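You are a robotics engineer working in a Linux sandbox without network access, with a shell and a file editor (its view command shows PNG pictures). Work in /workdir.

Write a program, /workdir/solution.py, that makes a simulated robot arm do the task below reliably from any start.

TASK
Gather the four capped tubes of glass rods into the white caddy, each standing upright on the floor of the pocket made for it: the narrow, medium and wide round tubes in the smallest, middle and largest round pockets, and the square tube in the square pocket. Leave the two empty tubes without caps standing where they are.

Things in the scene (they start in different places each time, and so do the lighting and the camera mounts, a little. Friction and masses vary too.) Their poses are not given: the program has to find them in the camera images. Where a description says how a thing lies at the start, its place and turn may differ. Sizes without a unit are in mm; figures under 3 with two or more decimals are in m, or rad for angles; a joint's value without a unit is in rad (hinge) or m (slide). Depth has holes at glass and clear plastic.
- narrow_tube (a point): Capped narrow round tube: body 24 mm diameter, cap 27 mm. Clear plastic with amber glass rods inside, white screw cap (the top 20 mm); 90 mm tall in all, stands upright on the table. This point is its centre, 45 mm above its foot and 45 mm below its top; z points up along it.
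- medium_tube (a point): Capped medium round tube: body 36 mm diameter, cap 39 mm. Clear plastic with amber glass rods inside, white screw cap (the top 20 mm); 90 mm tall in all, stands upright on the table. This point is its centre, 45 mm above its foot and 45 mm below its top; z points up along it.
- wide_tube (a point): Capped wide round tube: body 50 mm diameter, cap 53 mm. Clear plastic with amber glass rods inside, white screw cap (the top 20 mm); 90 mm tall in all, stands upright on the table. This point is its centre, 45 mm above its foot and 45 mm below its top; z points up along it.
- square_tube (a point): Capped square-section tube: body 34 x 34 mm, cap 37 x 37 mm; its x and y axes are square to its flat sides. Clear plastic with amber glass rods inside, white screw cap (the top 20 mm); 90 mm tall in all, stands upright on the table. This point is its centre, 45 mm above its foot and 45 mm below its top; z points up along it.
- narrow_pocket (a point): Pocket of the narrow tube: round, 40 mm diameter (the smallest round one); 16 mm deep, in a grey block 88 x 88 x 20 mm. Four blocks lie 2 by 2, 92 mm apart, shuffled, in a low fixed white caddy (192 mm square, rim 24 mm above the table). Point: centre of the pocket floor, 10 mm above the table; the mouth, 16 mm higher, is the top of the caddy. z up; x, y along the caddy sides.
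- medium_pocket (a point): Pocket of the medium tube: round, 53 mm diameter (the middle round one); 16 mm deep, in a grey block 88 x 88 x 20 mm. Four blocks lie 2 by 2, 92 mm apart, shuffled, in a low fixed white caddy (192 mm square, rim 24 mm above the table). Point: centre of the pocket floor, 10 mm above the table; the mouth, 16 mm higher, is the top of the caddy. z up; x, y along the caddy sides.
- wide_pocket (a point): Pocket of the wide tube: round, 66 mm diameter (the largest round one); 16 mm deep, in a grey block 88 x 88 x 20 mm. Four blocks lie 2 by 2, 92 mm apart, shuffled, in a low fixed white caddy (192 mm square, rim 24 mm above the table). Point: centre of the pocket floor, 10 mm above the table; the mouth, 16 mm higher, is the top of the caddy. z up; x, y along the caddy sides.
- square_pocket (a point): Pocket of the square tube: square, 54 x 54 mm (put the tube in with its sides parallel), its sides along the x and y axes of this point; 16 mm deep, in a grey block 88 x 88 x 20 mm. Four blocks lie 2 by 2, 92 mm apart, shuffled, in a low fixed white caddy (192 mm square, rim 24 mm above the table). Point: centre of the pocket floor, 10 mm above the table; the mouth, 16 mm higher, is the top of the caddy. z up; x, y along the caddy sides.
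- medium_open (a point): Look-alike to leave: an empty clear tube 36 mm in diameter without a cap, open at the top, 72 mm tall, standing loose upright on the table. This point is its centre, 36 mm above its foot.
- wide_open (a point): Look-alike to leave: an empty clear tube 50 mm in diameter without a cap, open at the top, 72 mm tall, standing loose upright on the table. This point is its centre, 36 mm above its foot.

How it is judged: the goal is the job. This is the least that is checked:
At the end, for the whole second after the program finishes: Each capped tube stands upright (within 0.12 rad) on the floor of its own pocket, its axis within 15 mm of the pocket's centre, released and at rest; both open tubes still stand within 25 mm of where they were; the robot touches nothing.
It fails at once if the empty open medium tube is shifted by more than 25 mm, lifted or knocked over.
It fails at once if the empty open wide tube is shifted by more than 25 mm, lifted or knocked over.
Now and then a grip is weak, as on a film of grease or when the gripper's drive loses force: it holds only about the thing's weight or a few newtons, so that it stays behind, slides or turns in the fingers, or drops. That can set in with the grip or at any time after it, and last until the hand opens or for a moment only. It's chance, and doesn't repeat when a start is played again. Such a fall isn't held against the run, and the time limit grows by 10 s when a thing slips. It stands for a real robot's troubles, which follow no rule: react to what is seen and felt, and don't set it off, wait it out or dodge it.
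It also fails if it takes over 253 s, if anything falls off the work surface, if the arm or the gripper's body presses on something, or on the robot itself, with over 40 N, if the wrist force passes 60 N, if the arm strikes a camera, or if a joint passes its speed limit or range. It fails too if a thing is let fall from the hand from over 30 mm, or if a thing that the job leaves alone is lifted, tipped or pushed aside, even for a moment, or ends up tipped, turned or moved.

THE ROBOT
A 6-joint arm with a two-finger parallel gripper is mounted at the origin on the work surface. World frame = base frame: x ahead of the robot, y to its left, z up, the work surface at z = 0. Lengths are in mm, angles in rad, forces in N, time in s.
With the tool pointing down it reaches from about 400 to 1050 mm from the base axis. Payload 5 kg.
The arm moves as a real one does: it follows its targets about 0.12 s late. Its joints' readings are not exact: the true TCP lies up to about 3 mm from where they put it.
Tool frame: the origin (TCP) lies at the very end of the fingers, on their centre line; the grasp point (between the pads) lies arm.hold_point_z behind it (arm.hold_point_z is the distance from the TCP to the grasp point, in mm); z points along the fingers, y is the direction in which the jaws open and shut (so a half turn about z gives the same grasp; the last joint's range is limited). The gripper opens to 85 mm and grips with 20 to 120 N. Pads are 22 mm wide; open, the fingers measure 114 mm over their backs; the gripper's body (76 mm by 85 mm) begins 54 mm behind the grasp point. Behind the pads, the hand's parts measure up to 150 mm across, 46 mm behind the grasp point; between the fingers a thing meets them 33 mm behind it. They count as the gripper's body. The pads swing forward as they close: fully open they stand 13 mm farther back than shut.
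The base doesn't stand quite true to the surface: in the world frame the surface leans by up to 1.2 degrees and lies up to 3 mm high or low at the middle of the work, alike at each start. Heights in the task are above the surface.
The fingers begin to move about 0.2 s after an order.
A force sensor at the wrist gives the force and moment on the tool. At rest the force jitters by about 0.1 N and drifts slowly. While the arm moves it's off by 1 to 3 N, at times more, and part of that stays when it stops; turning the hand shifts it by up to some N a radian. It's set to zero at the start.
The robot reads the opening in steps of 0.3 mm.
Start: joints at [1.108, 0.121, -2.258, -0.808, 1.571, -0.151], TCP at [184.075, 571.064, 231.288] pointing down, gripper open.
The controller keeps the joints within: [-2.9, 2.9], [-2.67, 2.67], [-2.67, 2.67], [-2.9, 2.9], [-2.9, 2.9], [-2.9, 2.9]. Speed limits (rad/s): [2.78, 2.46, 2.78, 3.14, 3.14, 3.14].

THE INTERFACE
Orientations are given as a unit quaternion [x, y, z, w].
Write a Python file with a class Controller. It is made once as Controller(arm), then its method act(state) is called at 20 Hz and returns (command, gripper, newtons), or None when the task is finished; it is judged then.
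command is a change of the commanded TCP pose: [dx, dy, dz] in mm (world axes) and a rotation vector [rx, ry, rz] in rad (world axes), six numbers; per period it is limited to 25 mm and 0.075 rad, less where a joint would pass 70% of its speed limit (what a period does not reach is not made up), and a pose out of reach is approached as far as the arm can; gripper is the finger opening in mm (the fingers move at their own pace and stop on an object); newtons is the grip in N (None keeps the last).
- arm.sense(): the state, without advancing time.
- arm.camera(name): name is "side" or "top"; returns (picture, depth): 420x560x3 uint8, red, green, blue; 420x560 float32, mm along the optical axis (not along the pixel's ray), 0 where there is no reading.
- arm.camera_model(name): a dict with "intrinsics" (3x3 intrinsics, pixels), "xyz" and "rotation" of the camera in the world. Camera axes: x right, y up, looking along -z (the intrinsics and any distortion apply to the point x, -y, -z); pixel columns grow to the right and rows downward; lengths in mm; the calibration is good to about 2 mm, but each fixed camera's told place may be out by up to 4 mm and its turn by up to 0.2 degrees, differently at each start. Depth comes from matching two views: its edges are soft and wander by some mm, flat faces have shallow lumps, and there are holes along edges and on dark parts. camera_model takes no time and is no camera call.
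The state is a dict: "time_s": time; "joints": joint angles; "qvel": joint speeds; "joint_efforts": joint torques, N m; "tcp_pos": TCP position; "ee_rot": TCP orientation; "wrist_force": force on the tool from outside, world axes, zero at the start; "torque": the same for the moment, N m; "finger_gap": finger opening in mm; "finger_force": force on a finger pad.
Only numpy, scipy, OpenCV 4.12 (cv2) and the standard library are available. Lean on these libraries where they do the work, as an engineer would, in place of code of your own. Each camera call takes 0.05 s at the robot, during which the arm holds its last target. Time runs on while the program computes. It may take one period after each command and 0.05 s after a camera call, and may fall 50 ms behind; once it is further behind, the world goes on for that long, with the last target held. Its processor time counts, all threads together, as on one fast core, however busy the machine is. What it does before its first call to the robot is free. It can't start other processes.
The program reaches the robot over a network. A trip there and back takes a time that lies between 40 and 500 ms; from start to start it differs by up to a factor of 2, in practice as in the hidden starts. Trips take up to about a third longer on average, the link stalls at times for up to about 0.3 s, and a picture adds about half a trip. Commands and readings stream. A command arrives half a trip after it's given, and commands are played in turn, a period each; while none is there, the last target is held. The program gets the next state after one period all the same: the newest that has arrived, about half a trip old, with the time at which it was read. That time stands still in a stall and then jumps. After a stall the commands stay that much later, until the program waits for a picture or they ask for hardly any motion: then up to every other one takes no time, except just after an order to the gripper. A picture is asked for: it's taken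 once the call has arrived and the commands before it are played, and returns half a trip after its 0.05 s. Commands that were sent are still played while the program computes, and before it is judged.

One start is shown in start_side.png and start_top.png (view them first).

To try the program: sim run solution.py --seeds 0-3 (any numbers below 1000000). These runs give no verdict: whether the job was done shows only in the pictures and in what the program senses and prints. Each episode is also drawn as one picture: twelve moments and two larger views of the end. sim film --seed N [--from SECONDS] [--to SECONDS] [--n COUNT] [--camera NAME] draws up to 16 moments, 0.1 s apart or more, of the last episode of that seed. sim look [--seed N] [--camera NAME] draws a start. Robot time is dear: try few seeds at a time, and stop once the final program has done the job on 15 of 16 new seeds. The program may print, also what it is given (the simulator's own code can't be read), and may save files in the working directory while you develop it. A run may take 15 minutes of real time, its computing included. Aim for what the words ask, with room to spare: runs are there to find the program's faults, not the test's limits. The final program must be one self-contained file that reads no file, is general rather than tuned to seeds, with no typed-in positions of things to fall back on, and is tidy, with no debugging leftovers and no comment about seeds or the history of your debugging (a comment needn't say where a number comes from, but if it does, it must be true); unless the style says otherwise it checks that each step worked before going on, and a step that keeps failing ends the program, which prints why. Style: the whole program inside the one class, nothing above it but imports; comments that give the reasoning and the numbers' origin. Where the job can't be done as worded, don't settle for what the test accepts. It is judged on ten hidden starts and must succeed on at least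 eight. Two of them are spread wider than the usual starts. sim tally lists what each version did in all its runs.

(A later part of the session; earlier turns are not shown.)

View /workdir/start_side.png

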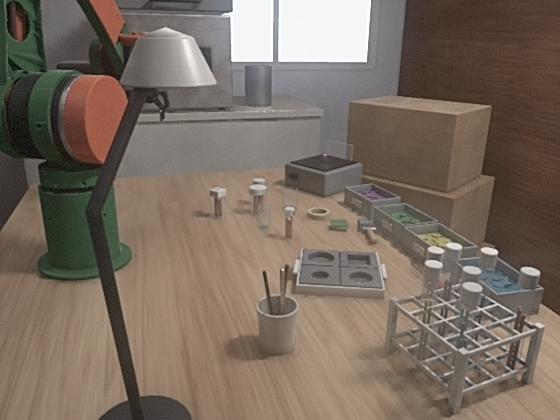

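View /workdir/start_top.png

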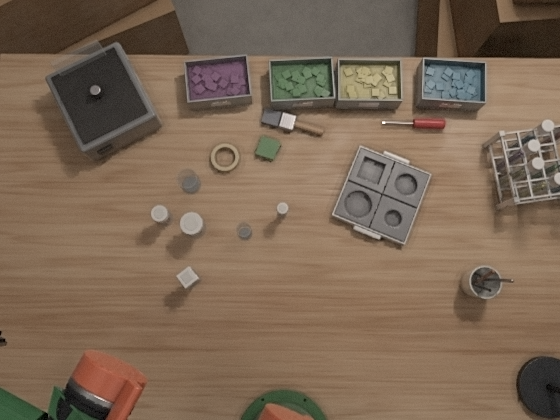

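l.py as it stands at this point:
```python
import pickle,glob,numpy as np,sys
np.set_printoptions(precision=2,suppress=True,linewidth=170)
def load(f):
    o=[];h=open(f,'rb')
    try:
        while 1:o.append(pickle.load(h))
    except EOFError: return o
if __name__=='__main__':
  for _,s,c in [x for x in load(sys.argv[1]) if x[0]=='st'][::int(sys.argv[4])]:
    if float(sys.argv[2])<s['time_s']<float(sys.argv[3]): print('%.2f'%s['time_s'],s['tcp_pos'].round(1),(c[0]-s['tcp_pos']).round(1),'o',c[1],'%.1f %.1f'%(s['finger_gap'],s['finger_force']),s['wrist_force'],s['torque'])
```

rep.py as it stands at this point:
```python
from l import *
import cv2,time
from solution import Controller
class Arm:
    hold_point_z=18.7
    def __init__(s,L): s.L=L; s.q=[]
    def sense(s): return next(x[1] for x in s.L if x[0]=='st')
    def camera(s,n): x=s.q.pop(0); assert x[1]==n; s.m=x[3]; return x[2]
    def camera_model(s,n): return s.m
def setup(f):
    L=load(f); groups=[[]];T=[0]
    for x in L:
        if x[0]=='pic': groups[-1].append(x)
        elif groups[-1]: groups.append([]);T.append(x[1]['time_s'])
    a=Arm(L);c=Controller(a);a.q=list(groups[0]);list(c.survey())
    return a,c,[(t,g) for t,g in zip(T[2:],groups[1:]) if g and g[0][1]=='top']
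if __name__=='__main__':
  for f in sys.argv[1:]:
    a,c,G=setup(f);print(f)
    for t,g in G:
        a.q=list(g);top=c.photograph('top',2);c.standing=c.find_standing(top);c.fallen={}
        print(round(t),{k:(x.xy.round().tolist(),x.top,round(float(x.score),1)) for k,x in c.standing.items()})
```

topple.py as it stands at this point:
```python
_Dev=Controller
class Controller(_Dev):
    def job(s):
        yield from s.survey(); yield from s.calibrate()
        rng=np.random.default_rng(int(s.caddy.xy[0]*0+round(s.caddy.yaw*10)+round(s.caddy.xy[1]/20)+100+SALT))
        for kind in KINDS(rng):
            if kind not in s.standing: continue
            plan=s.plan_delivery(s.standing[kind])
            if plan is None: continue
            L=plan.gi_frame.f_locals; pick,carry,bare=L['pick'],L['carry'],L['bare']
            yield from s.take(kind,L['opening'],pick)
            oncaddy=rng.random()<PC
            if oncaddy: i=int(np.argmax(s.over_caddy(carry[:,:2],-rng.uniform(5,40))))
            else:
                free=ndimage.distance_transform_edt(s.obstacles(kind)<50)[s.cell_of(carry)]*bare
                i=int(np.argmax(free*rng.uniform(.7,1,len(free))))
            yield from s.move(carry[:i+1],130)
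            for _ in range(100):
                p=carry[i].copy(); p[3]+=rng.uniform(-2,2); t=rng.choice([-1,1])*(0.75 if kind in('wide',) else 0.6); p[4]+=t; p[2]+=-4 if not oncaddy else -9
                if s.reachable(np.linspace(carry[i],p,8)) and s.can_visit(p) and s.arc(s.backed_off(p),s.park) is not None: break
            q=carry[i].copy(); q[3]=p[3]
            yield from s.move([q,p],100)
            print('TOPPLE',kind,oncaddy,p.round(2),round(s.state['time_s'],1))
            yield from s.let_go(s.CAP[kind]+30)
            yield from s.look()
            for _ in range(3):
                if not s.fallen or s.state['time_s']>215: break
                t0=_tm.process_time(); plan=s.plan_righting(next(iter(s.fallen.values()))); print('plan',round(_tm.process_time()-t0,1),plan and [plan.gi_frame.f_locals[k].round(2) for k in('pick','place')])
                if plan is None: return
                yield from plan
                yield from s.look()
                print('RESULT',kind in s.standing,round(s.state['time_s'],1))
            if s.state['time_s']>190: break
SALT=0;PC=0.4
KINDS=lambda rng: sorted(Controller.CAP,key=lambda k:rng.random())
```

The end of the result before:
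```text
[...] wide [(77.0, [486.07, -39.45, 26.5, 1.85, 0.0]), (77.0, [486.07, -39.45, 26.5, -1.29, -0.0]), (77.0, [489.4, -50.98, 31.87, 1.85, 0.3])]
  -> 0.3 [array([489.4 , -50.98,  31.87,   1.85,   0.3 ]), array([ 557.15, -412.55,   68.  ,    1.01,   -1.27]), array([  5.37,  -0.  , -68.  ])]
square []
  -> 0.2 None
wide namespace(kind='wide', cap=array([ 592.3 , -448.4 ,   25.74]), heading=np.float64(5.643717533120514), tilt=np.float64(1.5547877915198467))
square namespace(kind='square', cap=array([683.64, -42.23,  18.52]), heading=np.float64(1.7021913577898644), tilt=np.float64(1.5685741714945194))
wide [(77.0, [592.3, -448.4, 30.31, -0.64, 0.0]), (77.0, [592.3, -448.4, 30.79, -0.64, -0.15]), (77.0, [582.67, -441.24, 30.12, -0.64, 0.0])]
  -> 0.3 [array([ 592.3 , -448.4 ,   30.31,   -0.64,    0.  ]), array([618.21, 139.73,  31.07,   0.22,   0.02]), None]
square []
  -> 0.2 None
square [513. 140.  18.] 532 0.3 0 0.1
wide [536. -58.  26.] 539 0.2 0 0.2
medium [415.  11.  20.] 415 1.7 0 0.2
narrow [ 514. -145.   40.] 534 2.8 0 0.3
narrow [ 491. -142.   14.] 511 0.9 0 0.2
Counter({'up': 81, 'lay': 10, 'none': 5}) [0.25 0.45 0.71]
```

```bash
cd /workdir; cat > crook.py <<'E'
_Dev=Controller
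class Controller(_Dev):
    mode=None;done=None;blind=0;fake=None
    def deliver(s,tube,opening,pick,carry,bare):
        if s.done is None: s.done=set(); s.rng=np.random.default_rng(round(s.caddy.yaw*10)+round(s.caddy.xy[1]/20)+100); s.modes=list(s.rng.permutation(list('ABCDE')))
        s.mode=None
        if tube.kind not in s.done and s.state['time_s']<150:
            s.done.add(tube.kind); s.mode=s.modes.pop(); s.blind={'A':1,'B':1,'E':2}.get(s.mode,0); print('MODE',s.mode)
            s.mid=carry[int(len(carry)*s.rng.uniform(.3,.9)),:2]
        return (yield from super().deliver(tube,opening,pick,carry,bare))
    def take(s,kind,opening,pose):
        p=pose.copy()
        if s.mode in ('A','C','E'):
            d=s.rng.choice([-1,1])*(0.16 if s.mode=='E' else 0.3)
            p[4]+=d
            if not s.can_visit(p): p[4]-=2*d
            print('  extra pitch',p[4]-pose[4])
        if s.mode=='B': p[2]+=8
        r=yield from super().take(kind,opening,p)
        if s.mode in ('A','C','E'): yield from s.move(s.raised(p,p[2]+8),40)
        return r
    def find_held(s,k,h):
        if s.blind: s.blind-=1; return None
        return super().find_held(k,h)
    def is_weak(s):
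        if s.mode=='D' and np.linalg.norm(s.sensed_point()[:2]-s.mid)<15: s.mode=None; return True
        return super().is_weak()
    def stand_up(s,*a):
        s.mode=None;s.blind=0
        return (yield from super().stand_up(*a))
E
sed -i 's/SALT=0/SALT=1/; s/for k in(.pick.,.place.)/for k in("pick","place")/; s/if plan is None: return/if plan is None: break/' topple.py
cat solution.py devtail.py topple.py > devt.py; cat solution.py devtail.py crook.py > devc.py; sim run devt.py --seeds 12-15; sim run devc.py --seeds 16-19
```

```text
seed 12: stopped at 35.40 s: the program stopped with an error, or used up its computing time (35.4 s, 3.75 s of it while the program computed)
  peaks (forces smoothed over 0.04 s; joint_speed as a share of its limit): {'wrist_N': 4.74, 'joint_speed': 0.26}
  printed:
    Traceback (most recent call last):
      File "/workdir/devt.py", line 1054, in act
        r=super().act(st)
      File "/workdir/devt.py", line 65, in act
        return next(self.steps, None)
      File "/workdir/devt.py", line 1088, in job
        if s.reachable(np.linspace(carry[i],p,8)) and s.can_visit(p) and s.arc(s.backed_off(p),s.park) is not None: break
                                                                         ^^^^^
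    AttributeError: 'Controller' object has no attribute 'arc'. Did you mean: 'arm'?
    /workdir/data/r20239_22350.pkl
      bias [-2.1 -0.4  6. ] [-2.7 -2.8] 24.5083
seed 13: stopped at 32.68 s: the program stopped with an error, or used up its computing time (32.68 s, 1.73 s of it while the program computed)
  peaks (forces smoothed over 0.04 s; joint_speed as a share of its limit): {'wrist_N': 5.04, 'joint_speed': 0.3}
  printed:
    Traceback (most recent call last):
      File "/workdir/devt.py", line 1054, in act
        r=super().act(st)
      File "/workdir/devt.py", line 65, in act
        return next(self.steps, None)
      File "/workdir/devt.py", line 1088, in job
        if s.reachable(np.linspace(carry[i],p,8)) and s.can_visit(p) and s.arc(s.backed_off(p),s.park) is not None: break
                                                                         ^^^^^
    AttributeError: 'Controller' object has no attribute 'arc'. Did you mean: 'arm'?
    /workdir/data/r20239_22356.pkl
      bias [-1.5 -0.9  0.2] [-1.1  0.8] 23.9333
seed 14: stopped at 32.75 s: the program stopped with an error, or used up its computing time (32.75 s, 1.57 s of it while the program computed)
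  peaks (forces smoothed over 0.04 s; joint_speed as a share of its limit): {'wrist_N': 4.16, 'joint_speed': 0.27}
  printed:
    Traceback (most recent call last):
      File "/workdir/devt.py", line 1054, in act
        r=super().act(st)
      File "/workdir/devt.py", line 65, in act
        return next(self.steps, None)
      File "/workdir/devt.py", line 1088, in job
        if s.reachable(np.linspace(carry[i],p,8)) and s.can_visit(p) and s.arc(s.backed_off(p),s.park) is not None: break
                                                                         ^^^^^
    AttributeError: 'Controller' object has no attribute 'arc'. Did you mean: 'arm'?
    /workdir/data/r20239_22352.pkl
      bias [ 2.2 -2.8  1.1] [ 0.5 -0.2] 22.325
seed 15: stopped at 38.03 s: the program stopped with an error, or used up its computing time (38.03 s, 2.9 s of it while the program computed)
  peaks (forces smoothed over 0.04 s; joint_speed as a share of its limit): {'wrist_N': 5.18, 'joint_speed': 0.29}
  printed:
    Traceback (most recent call last):
      File "/workdir/devt.py", line 1054, in act
        r=super().act(st)
      File "/workdir/devt.py", line 65, in act
        return next(self.steps, None)
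      File "/workdir/devt.py", line 1088, in job
        if s.reachable(np.linspace(carry[i],p,8)) and s.can_visit(p) and s.arc(s.backed_off(p),s.park) is not None: break
                                                                         ^^^^^
    AttributeError: 'Controller' object has no attribute 'arc'. Did you mean: 'arm'?
    /workdir/data/r20239_22355.pkl
      bias [-0.4 -1.7  1.9] [ 0.4 -0.5] 26.075
seed 12 drawn, picture: /workdir/pics/film_25_12.png
seed 13 drawn, picture: /workdir/pics/film_25_13.png
seed 14 drawn, picture: /workdir/pics/film_25_14.png
seed 15 drawn, picture: /workdir/pics/film_25_15.png
4 run
seed 16: ran (182.77 s, 4.64 s of it while the program computed)
  peaks (forces smoothed over 0.04 s; joint_speed as a share of its limit): {'wrist_N': 49.86, 'joint_speed': 0.34}
  printed:
    /workdir/data/r20308_26024.pkl
      bias [1.1 3.6 4.2] [-0.2 -2.6] 24.225
    MODE E
    Taking the narrow tube to its pocket.
      extra pitch 0.16
      touch 40.9 13.8 4
    The narrow tube stopped 14 mm above the pocket's floor.
      touch 45.9 -0.8 2.5
      touch 52.8 None 2.5
      touch 57.3 -0.2 4
    MODE D
    Taking the square tube to its pocket.
    The square tube did not come up properly.
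      held 71.7 (array([ 0.49,  0.41, -0.  ]), np.float64(189.3), np.float64(186.2))
      touch 73.5 1.1 4
    Taking the square tube to its pocket.
      held 88.0 (array([-0.02,  1.03,  0.  ]), np.float64(171.4), np.float64(170.4))
      held 93.2 (array([-0.79,  1.79, -0.  ]), np.float64(280.6), np.float64(273.4))
      touch 99.6 -0.0 4
    MODE B
    Taking the wide tube to its pocket.
    The wide tube slipped or touched something on the way.
      held 115.0 (array([-0.01, -7.69, -0.  ]), np.float64(304.0), np.float64(270.5))
    The wide tube hangs 8 mm and -0.00 rad off; allowing for it.
      held 116.8 (array([0., 0., 0.]), np.float64(307.4), np.float64(307.4))
      touch 122.6 1.1 6
    Taking the wide tube to its pocket.
      held 136.3 (array([ 0.1 , -0.85,  0.  ]), np.float64(266.6), np.float64(265.4))
      held 141.9 (array([-0.09,  0.85,  0.  ]), np.float64(203.6), np.float64(201.7))
      touch 147.1 0.1 2
    Taking the medium tube to its pocket.
      held 162.1 (array([-0.  , -0.09,  0.01]), np.float64(158.1), np.float64(157.8))
      held 168.5 (array([-0.26,  2.39, -0.  ]), np.float64(239.9), np.float64(236.1))
      touch 173.9 -0.1 2
    All four tubes stand in their pockets; mm off centre: narrow 0.1, medium 1.1, wide 0.9, square 0.7
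seed 17: ran (177.2 s, 4.33 s of it while the program computed)
  peaks (forces smoothed over 0.04 s; joint_speed as a share of its limit): {'wrist_N': 57.3, 'joint_speed': 0.32}
  printed:
    /workdir/data/r20307_26025.pkl
      bias [ 4.5 -5.2  4.1] [ 1.4 -1.6] 25.05
    MODE D
    Taking the narrow tube to its pocket.
      held 35.2 (array([-0.01,  1.44, -0.  ]), np.float64(106.8), np.float64(105.8))
    The narrow tube slipped or touched something on the way.
      held 39.3 (array([ 0.  ,  1.06, -0.01]), np.float64(149.8), np.float64(142.7))
      touch 45.8 1.1 4
    MODE C
    Taking the wide tube to its pocket.
      extra pitch -0.3
      held 63.0 (array([-0.44, -0.22,  0.23]), np.float64(193.5), np.float64(122.3))
    The wide tube did not come up properly.
      held 63.0 (array([-0.47, -0.21,  0.23]), np.float64(192.0), np.float64(122.2))
    The wide tube hangs 18 mm and 0.23 rad off; allowing for it.
      held 66.6 (array([ 0.02, -0.05, -0.01]), np.float64(200.7), np.float64(200.2))
      touch 71.5 2.6 6
    Taking the wide tube to its pocket.
      held 85.8 (array([ 0.28, -0.96, -0.01]), np.float64(200.1), np.float64(197.6))
      held 93.0 (array([ 1.  ,  0.85, -0.02]), np.float64(402.2), np.float64(385.3))
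      touch 98.5 0.2 2
    MODE E
    Taking the medium tube to its pocket.
      extra pitch 0.16
      touch 125.2 13.1 2
    The medium tube stopped 13 mm above the pocket's floor.
      touch 131.3 -2.3 2.5
      touch 138.4 None 2.5
      touch 142.9 0.1 4
    MODE B
    Taking the square tube to its pocket.
      held 164.3 (array([ 0.05, -0.03, -0.  ]), np.float64(101.0), np.float64(100.9))
      touch 167.7 7.9 2
    All four tubes stand in their pockets; mm off centre: narrow 0.9, medium 5.9, wide 0.6, square 0.6
seed 18: ran (194.23 s, 4.57 s of it while the program computed)
  peaks (forces smoothed over 0.04 s; joint_speed as a share of its limit): {'wrist_N': 49.38, 'joint_speed': 0.36}
  printed:
    /workdir/data/r20308_26028.pkl
      bias [ 0.4 -0.   2.3] [-0.  -2.1] 24.6417
    MODE C
    Taking the wide tube to its pocket.
      extra pitch -0.3
      held 36.3 (array([-0.89,  0.18,  0.3 ]), np.float64(240.6), np.float64(143.4))
    The wide tube did not come up properly.
      held 36.3 (array([-0.01,  0.3 ,  0.31]), np.float64(236.5), np.float64(141.8))
    The wide tube hangs 24 mm and 0.31 rad off; allowing for it.
      held 40.0 (array([ 0.35,  0.01, -0.01]), np.float64(248.4), np.float64(246.6))
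      touch 45.5 1.4 6
    Taking the wide tube to its pocket.
      held 60.3 (array([-0.  ,  0.47,  0.  ]), np.float64(251.5), np.float64(251.2))
      held 65.3 (array([-0.81,  1.64,  0.  ]), np.float64(372.0), np.float64(367.2))
      touch 71.3 1.2 4
    MODE A
    Taking the square tube to its pocket.
      extra pitch 0.3
    The square tube did not come up properly.
      touch 93.5 None 4
    Taking the square tube to its pocket.
      held 107.7 (array([0., 0., 0.]), np.float64(158.3), np.float64(158.3))
      held 113.1 (array([-0.39,  1.78, -0.02]), np.float64(220.1), np.float64(218.5))
      touch 118.9 -0.2 2
    MODE B
    Taking the narrow tube to its pocket.
      held 140.2 (array([ 0.02, -6.39,  0.  ]), np.float64(2.0), np.float64(-0.2))
      touch 143.3 8.2 2
    MODE E
    Taking the medium tube to its pocket.
      extra pitch 0.16
      touch 168.5 12.4 2
    The medium tube stopped 12 mm above the pocket's floor.
      touch 174.1 -1.5 2.5
      touch 181.0 None 2.5
      touch 184.9 1.0 4
    All four tubes stand in their pockets; mm off centre: narrow 2.4, medium 0.4, wide 3.2, square 1.2
seed 19: ran (199.01 s, 7.09 s of it while the program computed)
  peaks (forces smoothed over 0.04 s; joint_speed as a share of its limit): {'wrist_N': 16.11, 'joint_speed': 0.33}
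  printed:
    /workdir/data/r20307_26029.pkl
      bias [-1.3 -4.   3.8] [-0.1 -2.1] 23.9333
    MODE B
    Taking the narrow tube to its pocket.
    The narrow tube did not come up properly.
      touch 39.5 None 4
    Taking the narrow tube to its pocket.
      held 54.0 (array([-0.05,  0.64,  0.01]), np.float64(91.7), np.float64(90.3))
      held 57.7 (array([-0.39, -0.8 ,  0.  ]), np.float64(165.4), np.float64(162.5))
      touch 63.6 1.0 4
    MODE C
    Taking the medium tube to its pocket.
      extra pitch -0.3
      held 80.1 (array([-0.04, -0.  ,  0.28]), np.float64(65.9), np.float64(18.2))
    The medium tube did not come up properly.
      held 80.1 (array([-0.01,  0.83,  0.29]), np.float64(62.3), np.float64(18.3))
    The medium tube hangs 22 mm and 0.29 rad off; allowing for it.
      held 83.4 (array([0., 0., 0.]), np.float64(25.7), np.float64(25.7))
      touch 88.5 1.6 6
    Taking the medium tube to its pocket.
      held 102.0 (array([0., 0., 0.]), np.float64(24.3), np.float64(24.3))
      held 109.5 (array([0.52, 2.36, 0.  ]), np.float64(263.3), np.float64(259.2))
      touch 114.4 0.4 2
    MODE D
    Taking the square tube to its pocket.
      held 129.1 (array([ 0.19, -0.11, -0.01]), np.float64(148.8), np.float64(147.1))
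    The square tube slipped or touched something on the way.
      held 133.5 (array([-0.01,  0.5 , -0.02]), np.float64(182.4), np.float64(179.8))
      touch 137.9 1.0 4
    Taking the square tube to its pocket.
      held 152.3 (array([ 0.  ,  0.67, -0.  ]), np.float64(180.8), np.float64(176.6))
      held 157.8 (array([-0.06,  1.16,  0.  ]), np.float64(65.4), np.float64(64.0))
      touch 163.5 -0.7 2
    Taking the wide tube to its pocket.
      held 177.2 (array([-0.02,  0.01,  0.04]), np.float64(167.6), np.float64(167.4))
      held 186.0 (array([0.07, 0.17, 0.01]), np.float64(113.4), np.float64(113.1))
      touch 190.7 0.9 2
    All four tubes stand in their pockets; mm off centre: narrow 1.0, medium 1.3, wide 0.7, square 1.5
seed 16 drawn, picture: /workdir/pics/film_29_16.png
seed 17 drawn, picture: /workdir/pics/film_29_17.png
seed 18 drawn, picture: /workdir/pics/film_29_18.png
seed 19 drawn, picture: /workdir/pics/film_29_19.png
4 run
```

```bash
cd /workdir; python3 l.py data/r20308_26024.pkl 68.5 72 2 | cut -c1-100; echo; python3 l.py data/r20308_26024.pkl 111.5 115 2| cut -c1-100; echo; python3 l.py data/r20308_26028.pkl 85 89 2| cut -c1-100;echo; python3 l.py data/r20307_26029.pkl 33 36 2| cut -c1-100
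cat > pl.py <<'E'
from rep import *
o=[]
for f in sorted(glob.glob('data/r19[57]*.pkl')+glob.glob('data/r20*.pkl')):
    a,c,G=setup(f);z=c.lean.apply([550,0,0])[2]+c.origin[2];o.append((z,z+2*c.bias[2],*c.lean.as_rotvec()[:2]*1000))
print(np.array(o),np.mean(o,0),np.std(o,0))
E
python3 pl.py
```

```text
68.52 [574.6 101.3 110.1] [-0.1 -0.3 -1.2] o 57.0 56.9 0.0 [-0.69  0.36 -0.37] [-0.02 -0.08 -0.02]
68.62 [574.5 101.3 109.9] [-0.2 -0.2 -2.5] o 57.0 56.9 0.0 [-0.59  0.49 -0.13] [-0.02 -0.08 -0.02]
68.70 [574.5 101.3 109.9] [-0.6 -0.2 -4.9] o 57.0 56.9 0.0 [-0.8   0.47 -0.02] [-0.01 -0.09 -0.02]
68.80 [574.5 101.3 109.9] [-1.1 -0.  -8.2] o 57.0 56.9 0.0 [-0.56  0.42 -0.08] [-0.   -0.09 -0.03]
68.92 [574.5 101.3 109.9] [ -1.7   0.1 -12.2] o 57.0 56.9 0.0 [-0.57  0.5  -0.13] [-0.01 -0.08 -0.03
69.02 [574.9 101.3 110. ] [ -2.6   0.2 -16.2] o 57.0 56.9 0.0 [-0.52  0.28  0.19] [-0.01 -0.08 -0.03
69.10 [575.2 101.3 109.4] [ -3.6   0.3 -19.6] o 57.0 56.9 0.0 [-0.7   0.21 -0.09] [-0.   -0.08 -0.03
69.20 [575.5 101.4 107.7] [ -4.4   0.4 -21.8] o 57.0 56.9 0.0 [-0.42  0.45  0.24] [ 0.   -0.07 -0.03
69.32 [574.7 101.6 103.7] [ -4.2   0.3 -21.8] o 57.0 56.9 0.0 [-0.81  0.75 -0.01] [-0.01 -0.08 -0.03
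69.41 [573.5 101.7  99.5] [ -3.6   0.4 -21.6] o 57.0 56.9 0.0 [-0.67 -0.21 -0.14] [-0.02 -0.07 -0.01
69.52 [572.3 101.8  94.6] [ -2.9   0.4 -20.6] o 57.0 56.9 0.0 [-0.14  0.82  0.07] [-0.   -0.07 -0.03
69.62 [571.7 101.9  90.7] [ -3.    0.4 -20.6] o 57.0 56.9 0.0 [-0.71  0.53 -0.41] [-0.01 -0.06 -0.03
69.72 [571.3 102.1  87. ] [ -3.2   0.4 -20.9] o 57.0 56.9 0.0 [-0.35 -0.01  0.27] [-0.02 -0.07 -0.02
69.82 [570.8 102.2  83.3] [ -3.2   0.3 -20.5] o 57.0 56.9 0.0 [-0.45  0.44  0.32] [-0.02 -0.07 -0.02
69.91 [570.3 102.3  79.7] [ -3.    0.3 -19.3] o 57.0 56.9 0.0 [-0.29  0.02  0.58] [-0.02 -0.06 -0.02
70.02 [569.6 102.5  75.4] [ -2.5   0.2 -16.6] o 57.0 56.9 0.0 [-0.52  0.57  0.02] [-0.01 -0.06 -0.01
70.11 [569.1 102.6  71.7] [ -2.1   0.1 -13.5] o 57.0 56.9 0.0 [-0.84  0.2  -0.16] [-0.01 -0.07 -0.02
70.22 [568.4 102.7  67.4] [-1.5  0.  -9.3] o 57.0 56.9 0.0 [0.17 0.5  0.14] [-0.01 -0.09 -0.02]
70.32 [567.7 102.8  63.7] [-0.7 -0.1 -5.5] o 57.0 56.9 0.0 [-0.63  0.2   0.06] [-0.01 -0.08 -0.02]
70.42 [567.2 102.9  60.8] [-0.2 -0.2 -2.6] o 57.0 56.9 0.0 [-0.95  0.51 -0.3 ] [-0.01 -0.07 -0.03]
70.53 [567.  103.   59.1] [-0.  -0.3 -1. ] o 57.0 56.9 0.0 [-0.9  -0.01 -0.02] [-0.02 -0.07 -0.02]
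70.59 [567.  103.   58.7] [-0.1 -0.3 -0.6] o 25.0 56.9 0.0 [-0.84  0.12 -0.12] [-0.02 -0.08 -0.02]
70.70 [567.1 103.   58.7] [-0.1 -0.3 -0.5] o 25.0 56.9 0.0 [-0.74  0.17  0.1 ] [-0.01 -0.08 -0.02]
70.78 [567.2 103.   58.7] [-0.2 -0.3 -0.6] o 25.0 56.9 0.0 [-0.74  0.36 -0.01] [-0.01 -0.08 -0.02]
70.92 [567.2 103.   58.8] [-0.3 -0.3 -0.6] o 25.0 56.9 0.0 [-0.75  0.28 -0.17] [-0.01 -0.07 -0.02]
71.02 [567.2 103.   58.8] [-0.2 -0.3 -0.6] o 25.0 56.9 0.0 [-0.8   0.36 -0.06] [-0.02 -0.07 -0.03]
71.12 [567.2 103.   58.8] [-0.2 -0.3 -0.6] o 25.0 56.9 0.0 [-0.81  0.35 -0.09] [-0.01 -0.07 -0.03]
71.22 [567.2 103.   58.8] [-0.3 -0.3 -0.6] o 25.0 52.3 0.0 [-0.67  0.24 -0.12] [-0.01 -0.07 -0.02]
71.28 [567.2 103.   58.8] [-0.3 -0.3 -0.6] o 25.0 42.6 0.0 [-0.78  0.31 -0.1 ] [-0.01 -0.08 -0.03]
71.40 [567.3 103.   58.8] [-0.3 -0.3 -0.7] o 25.0 36.6 23.1 [-1.21  0.11  1.57] [-0.12  0.08 -0.03]
71.51 [567.3 103.   58.9] [-0.4 -0.3 -0.7] o 25.0 36.6 22.0 [-0.81 -0.1   1.27] [-0.01 -0.04 -0.02]
71.62 [567.3 103.   58.9] [-0.3 -0.3 -0.5] o 25.0 37.0 11.2 [-0.83  0.51 -0.16] [ 0.03 -0.08 -0.03]
71.72 [567.3 103.   58.9] [-0.3 -0.3 -0. ] o 25.0 37.0 10.0 [-0.7   0.51 -0.17] [ 0.04 -0.09 -0.02]

111.56 [433.2  96.   92.3] [ -6.2  -0.2 -19.8] o 73.0 72.9 0.0 [-0.9  -0.48  0.25] [-0.01 -0.18 -0.0
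111.64 [432.2  96.   89.2] [ -6.1  -0.2 -19.5] o 73.0 72.9 0.0 [-0.93  0.09  0.38] [-0.   -0.16 -0.0
111.76 [430.8  96.   84.9] [ -5.2  -0.2 -17.1] o 73.0 72.9 0.0 [-0.99  0.19  0.26] [-0.01 -0.17 -0.0
111.86 [429.8  96.1  81.3] [ -4.6  -0.2 -14.6] o 73.0 72.9 0.0 [-0.59  0.33  0.07] [ 0.01 -0.17 -0.0
111.95 [428.8  96.1  77.9] [ -3.6  -0.2 -11.3] o 73.0 72.9 0.0 [-1.1   0.53  0.64] [ 0.   -0.16 -0.0
112.06 [427.3  96.1  73.7] [-2.1 -0.3 -7.1] o 73.0 72.9 0.0 [-1.    0.36  0.04] [ 0.   -0.18 -0.03]
112.15 [426.1  96.1  70.5] [-0.9 -0.3 -4. ] o 73.0 72.9 0.0 [-0.98  0.52  0.25] [-0.01 -0.17 -0.02]
112.26 [425.4  96.1  68.2] [-0.2 -0.3 -1.6] o 73.0 72.9 0.0 [-0.99  0.15  0.13] [-0.   -0.17 -0.03]
112.36 [425.2  96.1  67.2] [-0.  -0.3 -0.6] o 73.0 72.9 0.0 [-0.95  0.11  0.15] [-0.   -0.18 -0.02]
112.46 [425.3  96.1  67.1] [-0.1 -0.3 -0.5] o 41.0 72.9 0.0 [-0.86  0.26  0.57] [-0.01 -0.17 -0.03]
112.55 [425.4  96.1  67.1] [-0.2 -0.3 -0.6] o 41.0 72.9 0.0 [-0.69  0.4   0.38] [-0.   -0.17 -0.04]
112.66 [425.4  96.1  67.1] [-0.3 -0.3 -0.6] o 41.0 72.9 0.0 [-0.82  0.32  0.34] [-0.   -0.18 -0.03]
112.76 [425.4  96.1  67.1] [-0.3 -0.3 -0.6] o 41.0 72.9 0.0 [-0.84  0.4   0.17] [ 0.   -0.16 -0.02]
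112.86 [425.5  96.1  67.2] [-0.3 -0.3 -0.6] o 41.0 72.9 0.0 [-0.92  0.36  0.23] [ 0.01 -0.17 -0.03]
112.95 [425.5  96.1  67.2] [-0.3 -0.3 -0.6] o 41.0 72.9 0.0 [-0.79  0.3   0.36] [-0.   -0.16 -0.02]
113.04 [425.5  96.1  67.2] [-0.3 -0.3 -0.6] o 41.0 63.6 0.0 [-0.87  0.33  0.21] [-0.01 -0.17 -0.03]
113.14 [425.6  96.1  67.2] [-0.4 -0.3 -0.7] o 41.0 52.3 19.6 [-2.85 -0.57 12.73] [-0.03  0.84  0.03]
113.25 [425.7  96.1  67.3] [-0.5 -0.3 -0.7] o 41.0 52.3 19.7 [-2.95 -0.08  8.79] [ 0.04  0.63 -0.01]
113.35 [425.6  96.1  67.3] [-0.5 -0.3 -0.5] o 41.0 52.3 19.7 [-2.76 -0.01  9.  ] [ 0.03  0.63 -0.01]
113.46 [425.6  96.1  67.3] [-0.4 -0.3 -0. ] o 41.0 52.3 19.7 [-2.73  0.12  8.99] [0.04 0.64 0.  ]
113.55 [425.6  96.1  67.3] [-0.5 -0.3  0.4] o 41.0 52.3 19.7 [-2.77 -0.13  8.94] [0.04 0.64 0.01]
113.66 [425.6  96.1  67.3] [-0.5 -0.3  0.8] o 41.0 52.3 19.7 [-2.79  0.04  8.91] [0.04 0.63 0.  ]
113.76 [425.6  96.1  67.3] [-0.5 -0.3  1.3] o 41.0 52.3 19.7 [-2.78 -0.1   9.01] [ 0.04  0.64 -0.01]
113.86 [425.6  96.1  67.3] [-0.3 -0.9  1.3] o 41.0 52.3 19.8 [-2.44  0.09  7.23] [ 0.05  0.49 -0.02]
113.96 [425.4  96.1  67.3] [ 0.6 -3.8  1.2] o 41.0 52.3 20.9 [-0.5   0.23  0.22] [ 0.03 -0.25 -0.03]
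114.06 [425.1  96.1  67.7] [ 0.7 -3.2  1.8] o 41.0 52.3 21.2 [-0.73  0.43 -1.04] [ 0.   -0.24 -0.03]
114.15 [425.2  96.1  68.3] [ 0.5 -2.5  2.3] o 41.0 52.3 21.2 [-0.62  0.39 -1.22] [ 0.01 -0.25 -0.02]
114.25 [425.3  96.1  68.9] [ 0.2 -1.7  2.8] o 41.0 52.3 21.2 [-1.01  0.14 -1.15] [ 0.01 -0.25 -0.02]
114.36 [425.4  96.   69.2] [-0.1 -0.8  3.6] o 41.0 52.3 21.2 [-0.78  0.54 -1.23] [ 0.03 -0.25 -0.04]
114.44 [425.6  94.7  69.2] [-0.5  1.1  4.4] o 41.0 52.3 21.2 [-0.36  0.1  -1.4 ] [-0.01 -0.26 -0.02]
114.56 [425.4  93.2  69.1] [-0.2  2.6  4.5] o 41.0 52.3 21.2 [-0.21 -0.21 -1.56] [-0.02 -0.27 -0.  ]
114.66 [425.1  93.4  70. ] [0.1 2.4 3.6] o 41.0 52.3 21.2 [-0.47 -0.16 -1.08] [-0.02 -0.26 -0.02]
114.76 [425.2  94.1  71.6] [-0.1  1.7  2. ] o 41.0 52.3 21.2 [-0.46  0.07 -1.11] [-0.01 -0.27 -0.02]
114.86 [425.1  95.1  73. ] [0.1 0.7 0.6] o 41.0 52.3 21.2 [-0.37 -0.07 -1.66] [-0.   -0.26 -0.02]
114.96 [424.9  95.9  74. ] [ 0.2 -0.1 -0.4] o 41.0 52.3 21.2 [-0.54  0.26 -1.37] [ 0.01 -0.26 -0.02]

85.06 [466.9 208.5  65.1] [-0.2 -0.3  0.9] o 25.0 37.0 3.1 [-0.12  0.13  0.17] [ 0.09 -0.4  -0.02]
85.17 [466.9 208.5  65.1] [-0.2 -0.3  2.6] o 25.0 37.0 2.4 [-0.21  0.19  0.05] [ 0.08 -0.41 -0.  ]
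85.27 [466.9 208.6  65.1] [-0.2 -0.4  4.4] o 25.0 37.0 2.4 [-0.13  0.12  0.05] [ 0.09 -0.41 -0.  ]
85.36 [466.9 208.5  65.1] [-0.2 -0.4  6.2] o 25.0 37.0 2.4 [-0.19  0.05  0.01] [ 0.09 -0.4  -0.01]
85.41 [466.9 208.5  65.1] [-0.2 -0.4  7.3] o 25.0 37.0 2.4 [-0.11  0.15  0.1 ] [ 0.09 -0.4  -0.01]
85.41 [466.9 208.5  65.1] [-0.2 -0.4  7.5] o 25.0 37.0 2.4 [-0.11  0.15  0.1 ] [ 0.09 -0.4  -0.01]
85.64 [466.3 208.4  65.3] [ 0.4 -0.2  7.4] o 25.0 37.0 2.4 [ 0.16 -0.04 -0.04] [ 0.09 -0.43 -0.02]
85.78 [465.7 208.3  67.3] [ 1.  -0.1  5.3] o 25.0 37.0 2.2 [-0.04 -0.03  0.25] [ 0.08 -0.4  -0.02]
85.83 [466.  208.3  68.4] [ 0.7 -0.2  4.2] o 25.0 37.0 2.1 [-0.1   0.13  0.  ] [ 0.06 -0.4  -0.  ]
85.96 [466.  208.3  69.9] [ 0.7 -0.2  2.7] o 25.0 37.0 1.9 [0.34 0.01 0.02] [ 0.05 -0.39 -0.  ]
86.05 [466.1 208.3  71.2] [ 0.6 -0.2  1.4] o 25.0 37.0 2.1 [-0.44 -0.23 -0.34] [ 0.04 -0.4   0.01]
86.17 [466.8 208.5  73. ] [-0.1 -0.4 -0.3] o 25.0 37.0 2.4 [ 0.07  0.09 -0.15] [ 0.04 -0.39  0.01]
86.26 [467.1 208.6  73.4] [-0.3 -0.4 -1.5] o 25.0 37.0 2.4 [-0.03 -0.28 -0.15] [ 0.04 -0.41  0.02]
86.36 [467.  208.6  73.4] [-0.3 -0.4 -3. ] o 25.0 37.0 2.4 [ 0.16 -0.32  0.03] [ 0.04 -0.41  0.02]
86.47 [467.  208.6  73.4] [-0.2 -0.4 -4.4] o 25.0 37.0 2.4 [ 0.21 -0.3   0.08] [ 0.05 -0.41  0.02]
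86.58 [466.9 208.5  73.4] [-0.2 -0.3 -4.8] o 25.0 37.0 2.4 [ 0.14 -0.16  0.06] [ 0.05 -0.4   0.01]
86.67 [467.  208.6  73.4] [-0.2 -0.4 -4.8] o 25.0 37.0 2.4 [ 0.05 -0.31  0.03] [ 0.04 -0.4   0.01]
86.78 [467.9 208.8  73.6] [-1.1 -0.6 -5. ] o 25.0 37.0 2.4 [ 0.29 -0.5  -0.11] [ 0.03 -0.38  0.  ]
86.87 [468.4 208.9  73.3] [-1.6 -0.7 -4.7] o 25.0 37.0 2.4 [ 0.03 -0.13  0.18] [ 0.02 -0.36  0.02]
86.96 [467.9 208.8  71.7] [-1.1 -0.6 -3.1] o 25.0 37.0 2.6 [0.2  0.32 0.23] [ 0.07 -0.38 -0.  ]
87.06 [467.  208.6  69.6] [-0.3 -0.4 -1. ] o 25.0 37.0 2.8 [0.21 0.37 0.  ] [ 0.12 -0.37 -0.04]
87.17 [466.5 208.4  68.5] [ 0.3 -0.2  0.1] o 25.0 37.0 3.0 [0.02 0.04 0.22] [ 0.11 -0.37 -0.03]
87.28 [466.6 208.5  68.4] [ 0.2 -0.3 -0.1] o 25.0 37.0 2.4 [ 0.01  0.11 -0.07] [ 0.08 -0.37 -0.02]
87.34 [466.6 208.5  68.5] [ 0.2 -0.3 -0.3] o 25.0 37.0 2.4 [ 0.01  0.15 -0.09] [ 0.09 -0.38 -0.02]
87.46 [466.7 208.5  68.6] [ 0.1 -0.3 -0.6] o 25.0 37.0 2.4 [-0.14  0.14 -0.13] [ 0.07 -0.38 -0.02]
87.55 [466.8 208.5  68.8] [-0.1 -0.3 -0.9] o 25.0 37.0 2.3 [-0.16  0.12 -0.25] [ 0.07 -0.39 -0.01]
87.67 [467.  208.6  69.1] [-0.2 -0.4 -1.3] o 25.0 37.0 2.3 [0.12 0.21 0.06] [ 0.06 -0.38 -0.01]
87.77 [467.  208.6  69. ] [-0.3 -0.4 -1.5] o 25.0 37.0 2.3 [-0.08  0.26  0.24] [ 0.06 -0.35 -0.01]
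87.87 [467.  208.6  69. ] [-0.3 -0.4 -1.6] o 25.0 37.0 2.3 [0.11 0.25 0.37] [ 0.06 -0.36 -0.02]
87.97 [467.1 208.6  69. ] [-0.3 -0.4 -1.8] o 25.0 37.0 2.3 [0.24 0.14 0.02] [ 0.06 -0.38 -0.02]
88.05 [467.2 208.6  69. ] [-0.4 -0.4 -2. ] o 25.0 37.0 2.3 [ 0.03  0.11 -0.04] [ 0.05 -0.38 -0.01]
88.17 [467.2 208.6  68.8] [-0.4 -0.4 -1.9] o 25.0 37.0 2.4 [0.09 0.19 0.26] [ 0.07 -0.37 -0.02]
88.27 [467.1 208.6  68.5] [-0.4 -0.4 -1.8] o 25.0 37.0 2.4 [0.13 0.22 0.4 ] [ 0.08 -0.38 -0.01]
88.37 [467.  208.6  68.1] [-0.2 -0.4 -1.5] o 25.0 37.0 2.4 [-0.06  0.08  0.41] [ 0.08 -0.38 -0.01]
88.47 [467.  208.6  67.9] [-0.2 -0.4 -1.4] o 25.0 37.0 2.5 [ 0.04 -0.07  0.4 ] [ 0.08 -0.37 -0.01]
88.56 [466.9 208.6  67.7] [-0.2 -0.3 -1.4] o 25.0 37.0 2.5 [0.02 0.17 0.39] [ 0.1  -0.38 -0.02]
88.67 [466.8 208.5  67.5] [-0.1 -0.3 -1.4] o 25.0 37.0 2.4 [0.04 0.12 0.42] [ 0.09 -0.36 -0.03]
88.76 [466.8 208.6  67.4] [-0.1 -0.3 -1.4] o 25.0 37.0 2.4 [-0.21  0.13  0.31] [ 0.1  -0.36 -0.01]
88.84 [466.9 208.6  67.2] [-0.1 -0.3 -1.5] o 25.0 37.0 2.4 [-0.1  0.   0.3] [ 0.1  -0.36 -0.01]
88.97 [466.9 208.5  67.1] [-0.2 -0.3 -1.4] o 25.0 37.0 2.4 [-0.11  0.2   0.44] [ 0.1  -0.36 -0.03]

33.06 [492.5  -6.4  58.8] [ 1.1 -0.5  0.8] o 15.0 27.0 3.8 [ 0.28  0.19 -0.64] [-0.02 -0.12 -0.01]
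33.15 [492.9  -6.5  59.2] [ 0.8 -0.4  0.2] o 15.0 27.0 3.7 [ 0.06 -0.01 -0.57] [-0.   -0.11 -0.  ]
33.26 [493.1  -6.5  59.6] [ 0.6 -0.4 -0.4] o 15.0 27.0 3.7 [ 0.08  0.13 -0.84] [-0.01 -0.12  0.  ]
33.35 [493.4  -6.6  59.8] [ 0.3 -0.3 -0.8] o 15.0 27.0 3.7 [-0.03  0.2  -0.85] [-0.01 -0.12 -0.  ]
33.46 [493.7  -6.6  60. ] [ 0.  -0.3 -1.1] o 15.0 27.0 3.7 [ 0.11  0.18 -0.61] [-0.01 -0.11 -0.  ]
33.55 [493.8  -6.7  60. ] [-0.1 -0.2 -1.3] o 15.0 27.0 3.7 [ 0.17  0.25 -0.67] [-0.01 -0.12 -0.01]
33.67 [493.9  -6.7  60.2] [-0.2 -0.2 -1.6] o 15.0 27.0 3.7 [ 0.04  0.03 -0.48] [ 0.   -0.12  0.  ]
33.75 [494.1  -6.7  60.3] [-0.4 -0.2 -1.9] o 15.0 27.0 3.7 [ 0.03  0.21 -0.68] [-0.01 -0.12 -0.01]
33.84 [494.2  -6.7  60.3] [-0.5 -0.2 -2. ] o 15.0 27.0 3.7 [-0.04  0.14  0.09] [-0.   -0.08  0.  ]
33.97 [494.1  -6.7  59.9] [-0.4 -0.2 -1.7] o 15.0 27.0 3.7 [-0.02 -0.08  0.01] [-0.04 -0.08 -0.01]
34.05 [493.9  -6.7  59.4] [-0.2 -0.2 -1.5] o 15.0 27.0 3.8 [ 0.19 -0.22 -0.01] [-0.04 -0.08 -0.  ]
34.17 [493.8  -6.7  59.1] [-0.1 -0.2 -1.3] o 15.0 27.0 3.8 [ 0.01 -0.27  0.1 ] [-0.05 -0.09  0.  ]
34.27 [493.8  -6.7  58.9] [-0.1 -0.2 -1.3] o 15.0 27.0 3.8 [ 0.07 -0.06 -0.07] [-0.03 -0.09  0.  ]
34.36 [493.8  -6.7  58.8] [-0.2 -0.2 -1.3] o 15.0 27.0 3.8 [ 0.09 -0.08  0.12] [-0.03 -0.08  0.  ]
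34.47 [493.8  -6.7  58.7] [-0.2 -0.2 -1.3] o 15.0 27.0 3.8 [ 0.06 -0.11  0.06] [-0.03 -0.09  0.  ]
34.57 [493.8  -6.7  58.5] [-0.2 -0.2 -1.3] o 15.0 27.0 3.8 [ 0.42 -0.05  0.08] [-0.04 -0.09  0.01]
34.67 [493.8  -6.7  58.3] [-0.1 -0.2 -1.3] o 15.0 27.0 3.8 [ 0.35 -0.12  0.06] [-0.04 -0.1   0.  ]
34.76 [493.8  -6.7  58.1] [-0.1 -0.2 -1.3] o 15.0 27.0 3.8 [ 0.35 -0.39  0.03] [-0.05 -0.1   0.01]
34.84 [493.8  -6.7  58. ] [-0.2 -0.2 -1.3] o 15.0 27.0 3.8 [ 0.17 -0.16 -0.04] [-0.04 -0.11  0.  ]
34.95 [493.8  -6.7  57.9] [-0.1 -0.2 -1.3] o 15.0 27.0 3.8 [ 0.28 -0.15  0.15] [-0.04 -0.1   0.01]
35.07 [493.8  -6.7  57.7] [-0.1 -0.2 -1.3] o 15.0 27.0 3.8 [ 0.21 -0.42  0.15] [-0.03 -0.1   0.01]
35.16 [493.8  -6.7  57.5] [-0.1 -0.2 -1.3] o 15.0 27.0 3.8 [ 0.23 -0.17  0.36] [-0.03 -0.1   0.  ]
35.27 [493.8  -6.7  57.3] [-0.1 -0.2 -1.3] o 15.0 27.0 3.9 [-0.03 -0.04  0.19] [-0.03 -0.09  0.  ]
35.36 [493.8  -6.6  57.2] [-0.1 -0.3 -1.3] o 15.0 27.0 3.9 [ 0.34 -0.28  0.14] [-0.06 -0.1   0.01]
35.46 [493.8  -6.6  57. ] [-0.1 -0.2 -1.3] o 15.0 27.0 3.9 [ 0.22 -0.38  0.22] [-0.06 -0.1   0.  ]
35.56 [493.8  -6.7  56.9] [-0.1 -0.2 -1.3] o 15.0 27.0 3.9 [ 0.25 -0.37  0.3 ] [-0.05 -0.1   0.  ]
35.66 [493.8  -6.6  56.7] [-0.1 -0.3 -1.3] o 15.0 27.0 3.9 [ 0.42 -0.34  0.25] [-0.05 -0.09  0.01]
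35.73 [493.8  -6.6  56.6] [-0.1 -0.3 -1.3] o 15.0 27.0 3.9 [ 0.45 -0.49  0.44] [-0.05 -0.1   0.01]
35.84 [493.8  -6.6  56.4] [-0.1 -0.3 -1.3] o 15.0 27.0 3.9 [ 0.45 -0.24  0.19] [-0.04 -0.1  -0.  ]
35.97 [493.8  -6.7  56.2] [-0.1 -0.2 -1.3] o 15.0 27.0 3.9 [ 0.43 -0.18  0.32] [-0.04 -0.09  0.01]
[[-1.22 -0.97  6.3   0.14]
 [ 0.14  3.12  7.49 -1.49]
 [-4.73  1.16  4.09 -1.13]
 [ 2.27 -1.02  6.45 -3.43]
 [ 0.44 -0.96  7.53 -1.2 ]
 [-1.57 -0.05  6.9  -1.4 ]
 [-2.7   3.56  9.31  0.28]
 [-2.38  5.06  6.29  1.16]
 [-9.29  2.63  9.41 -2.27]
 [-3.13 -0.87  6.34 -0.48]
 [-3.57  0.2   8.57  1.22]
 [ 3.66  4.02  6.65 -3.56]
 [-6.3   1.94  8.58  0.  ]
 [-6.6   0.97  8.67 -1.37]
 [-5.02  3.35  4.49 -1.36]
 [-1.09  3.49  9.29 -1.07]] [-2.57  1.6   7.27 -1.  ] [3.27 1.99 1.58 1.34]
```

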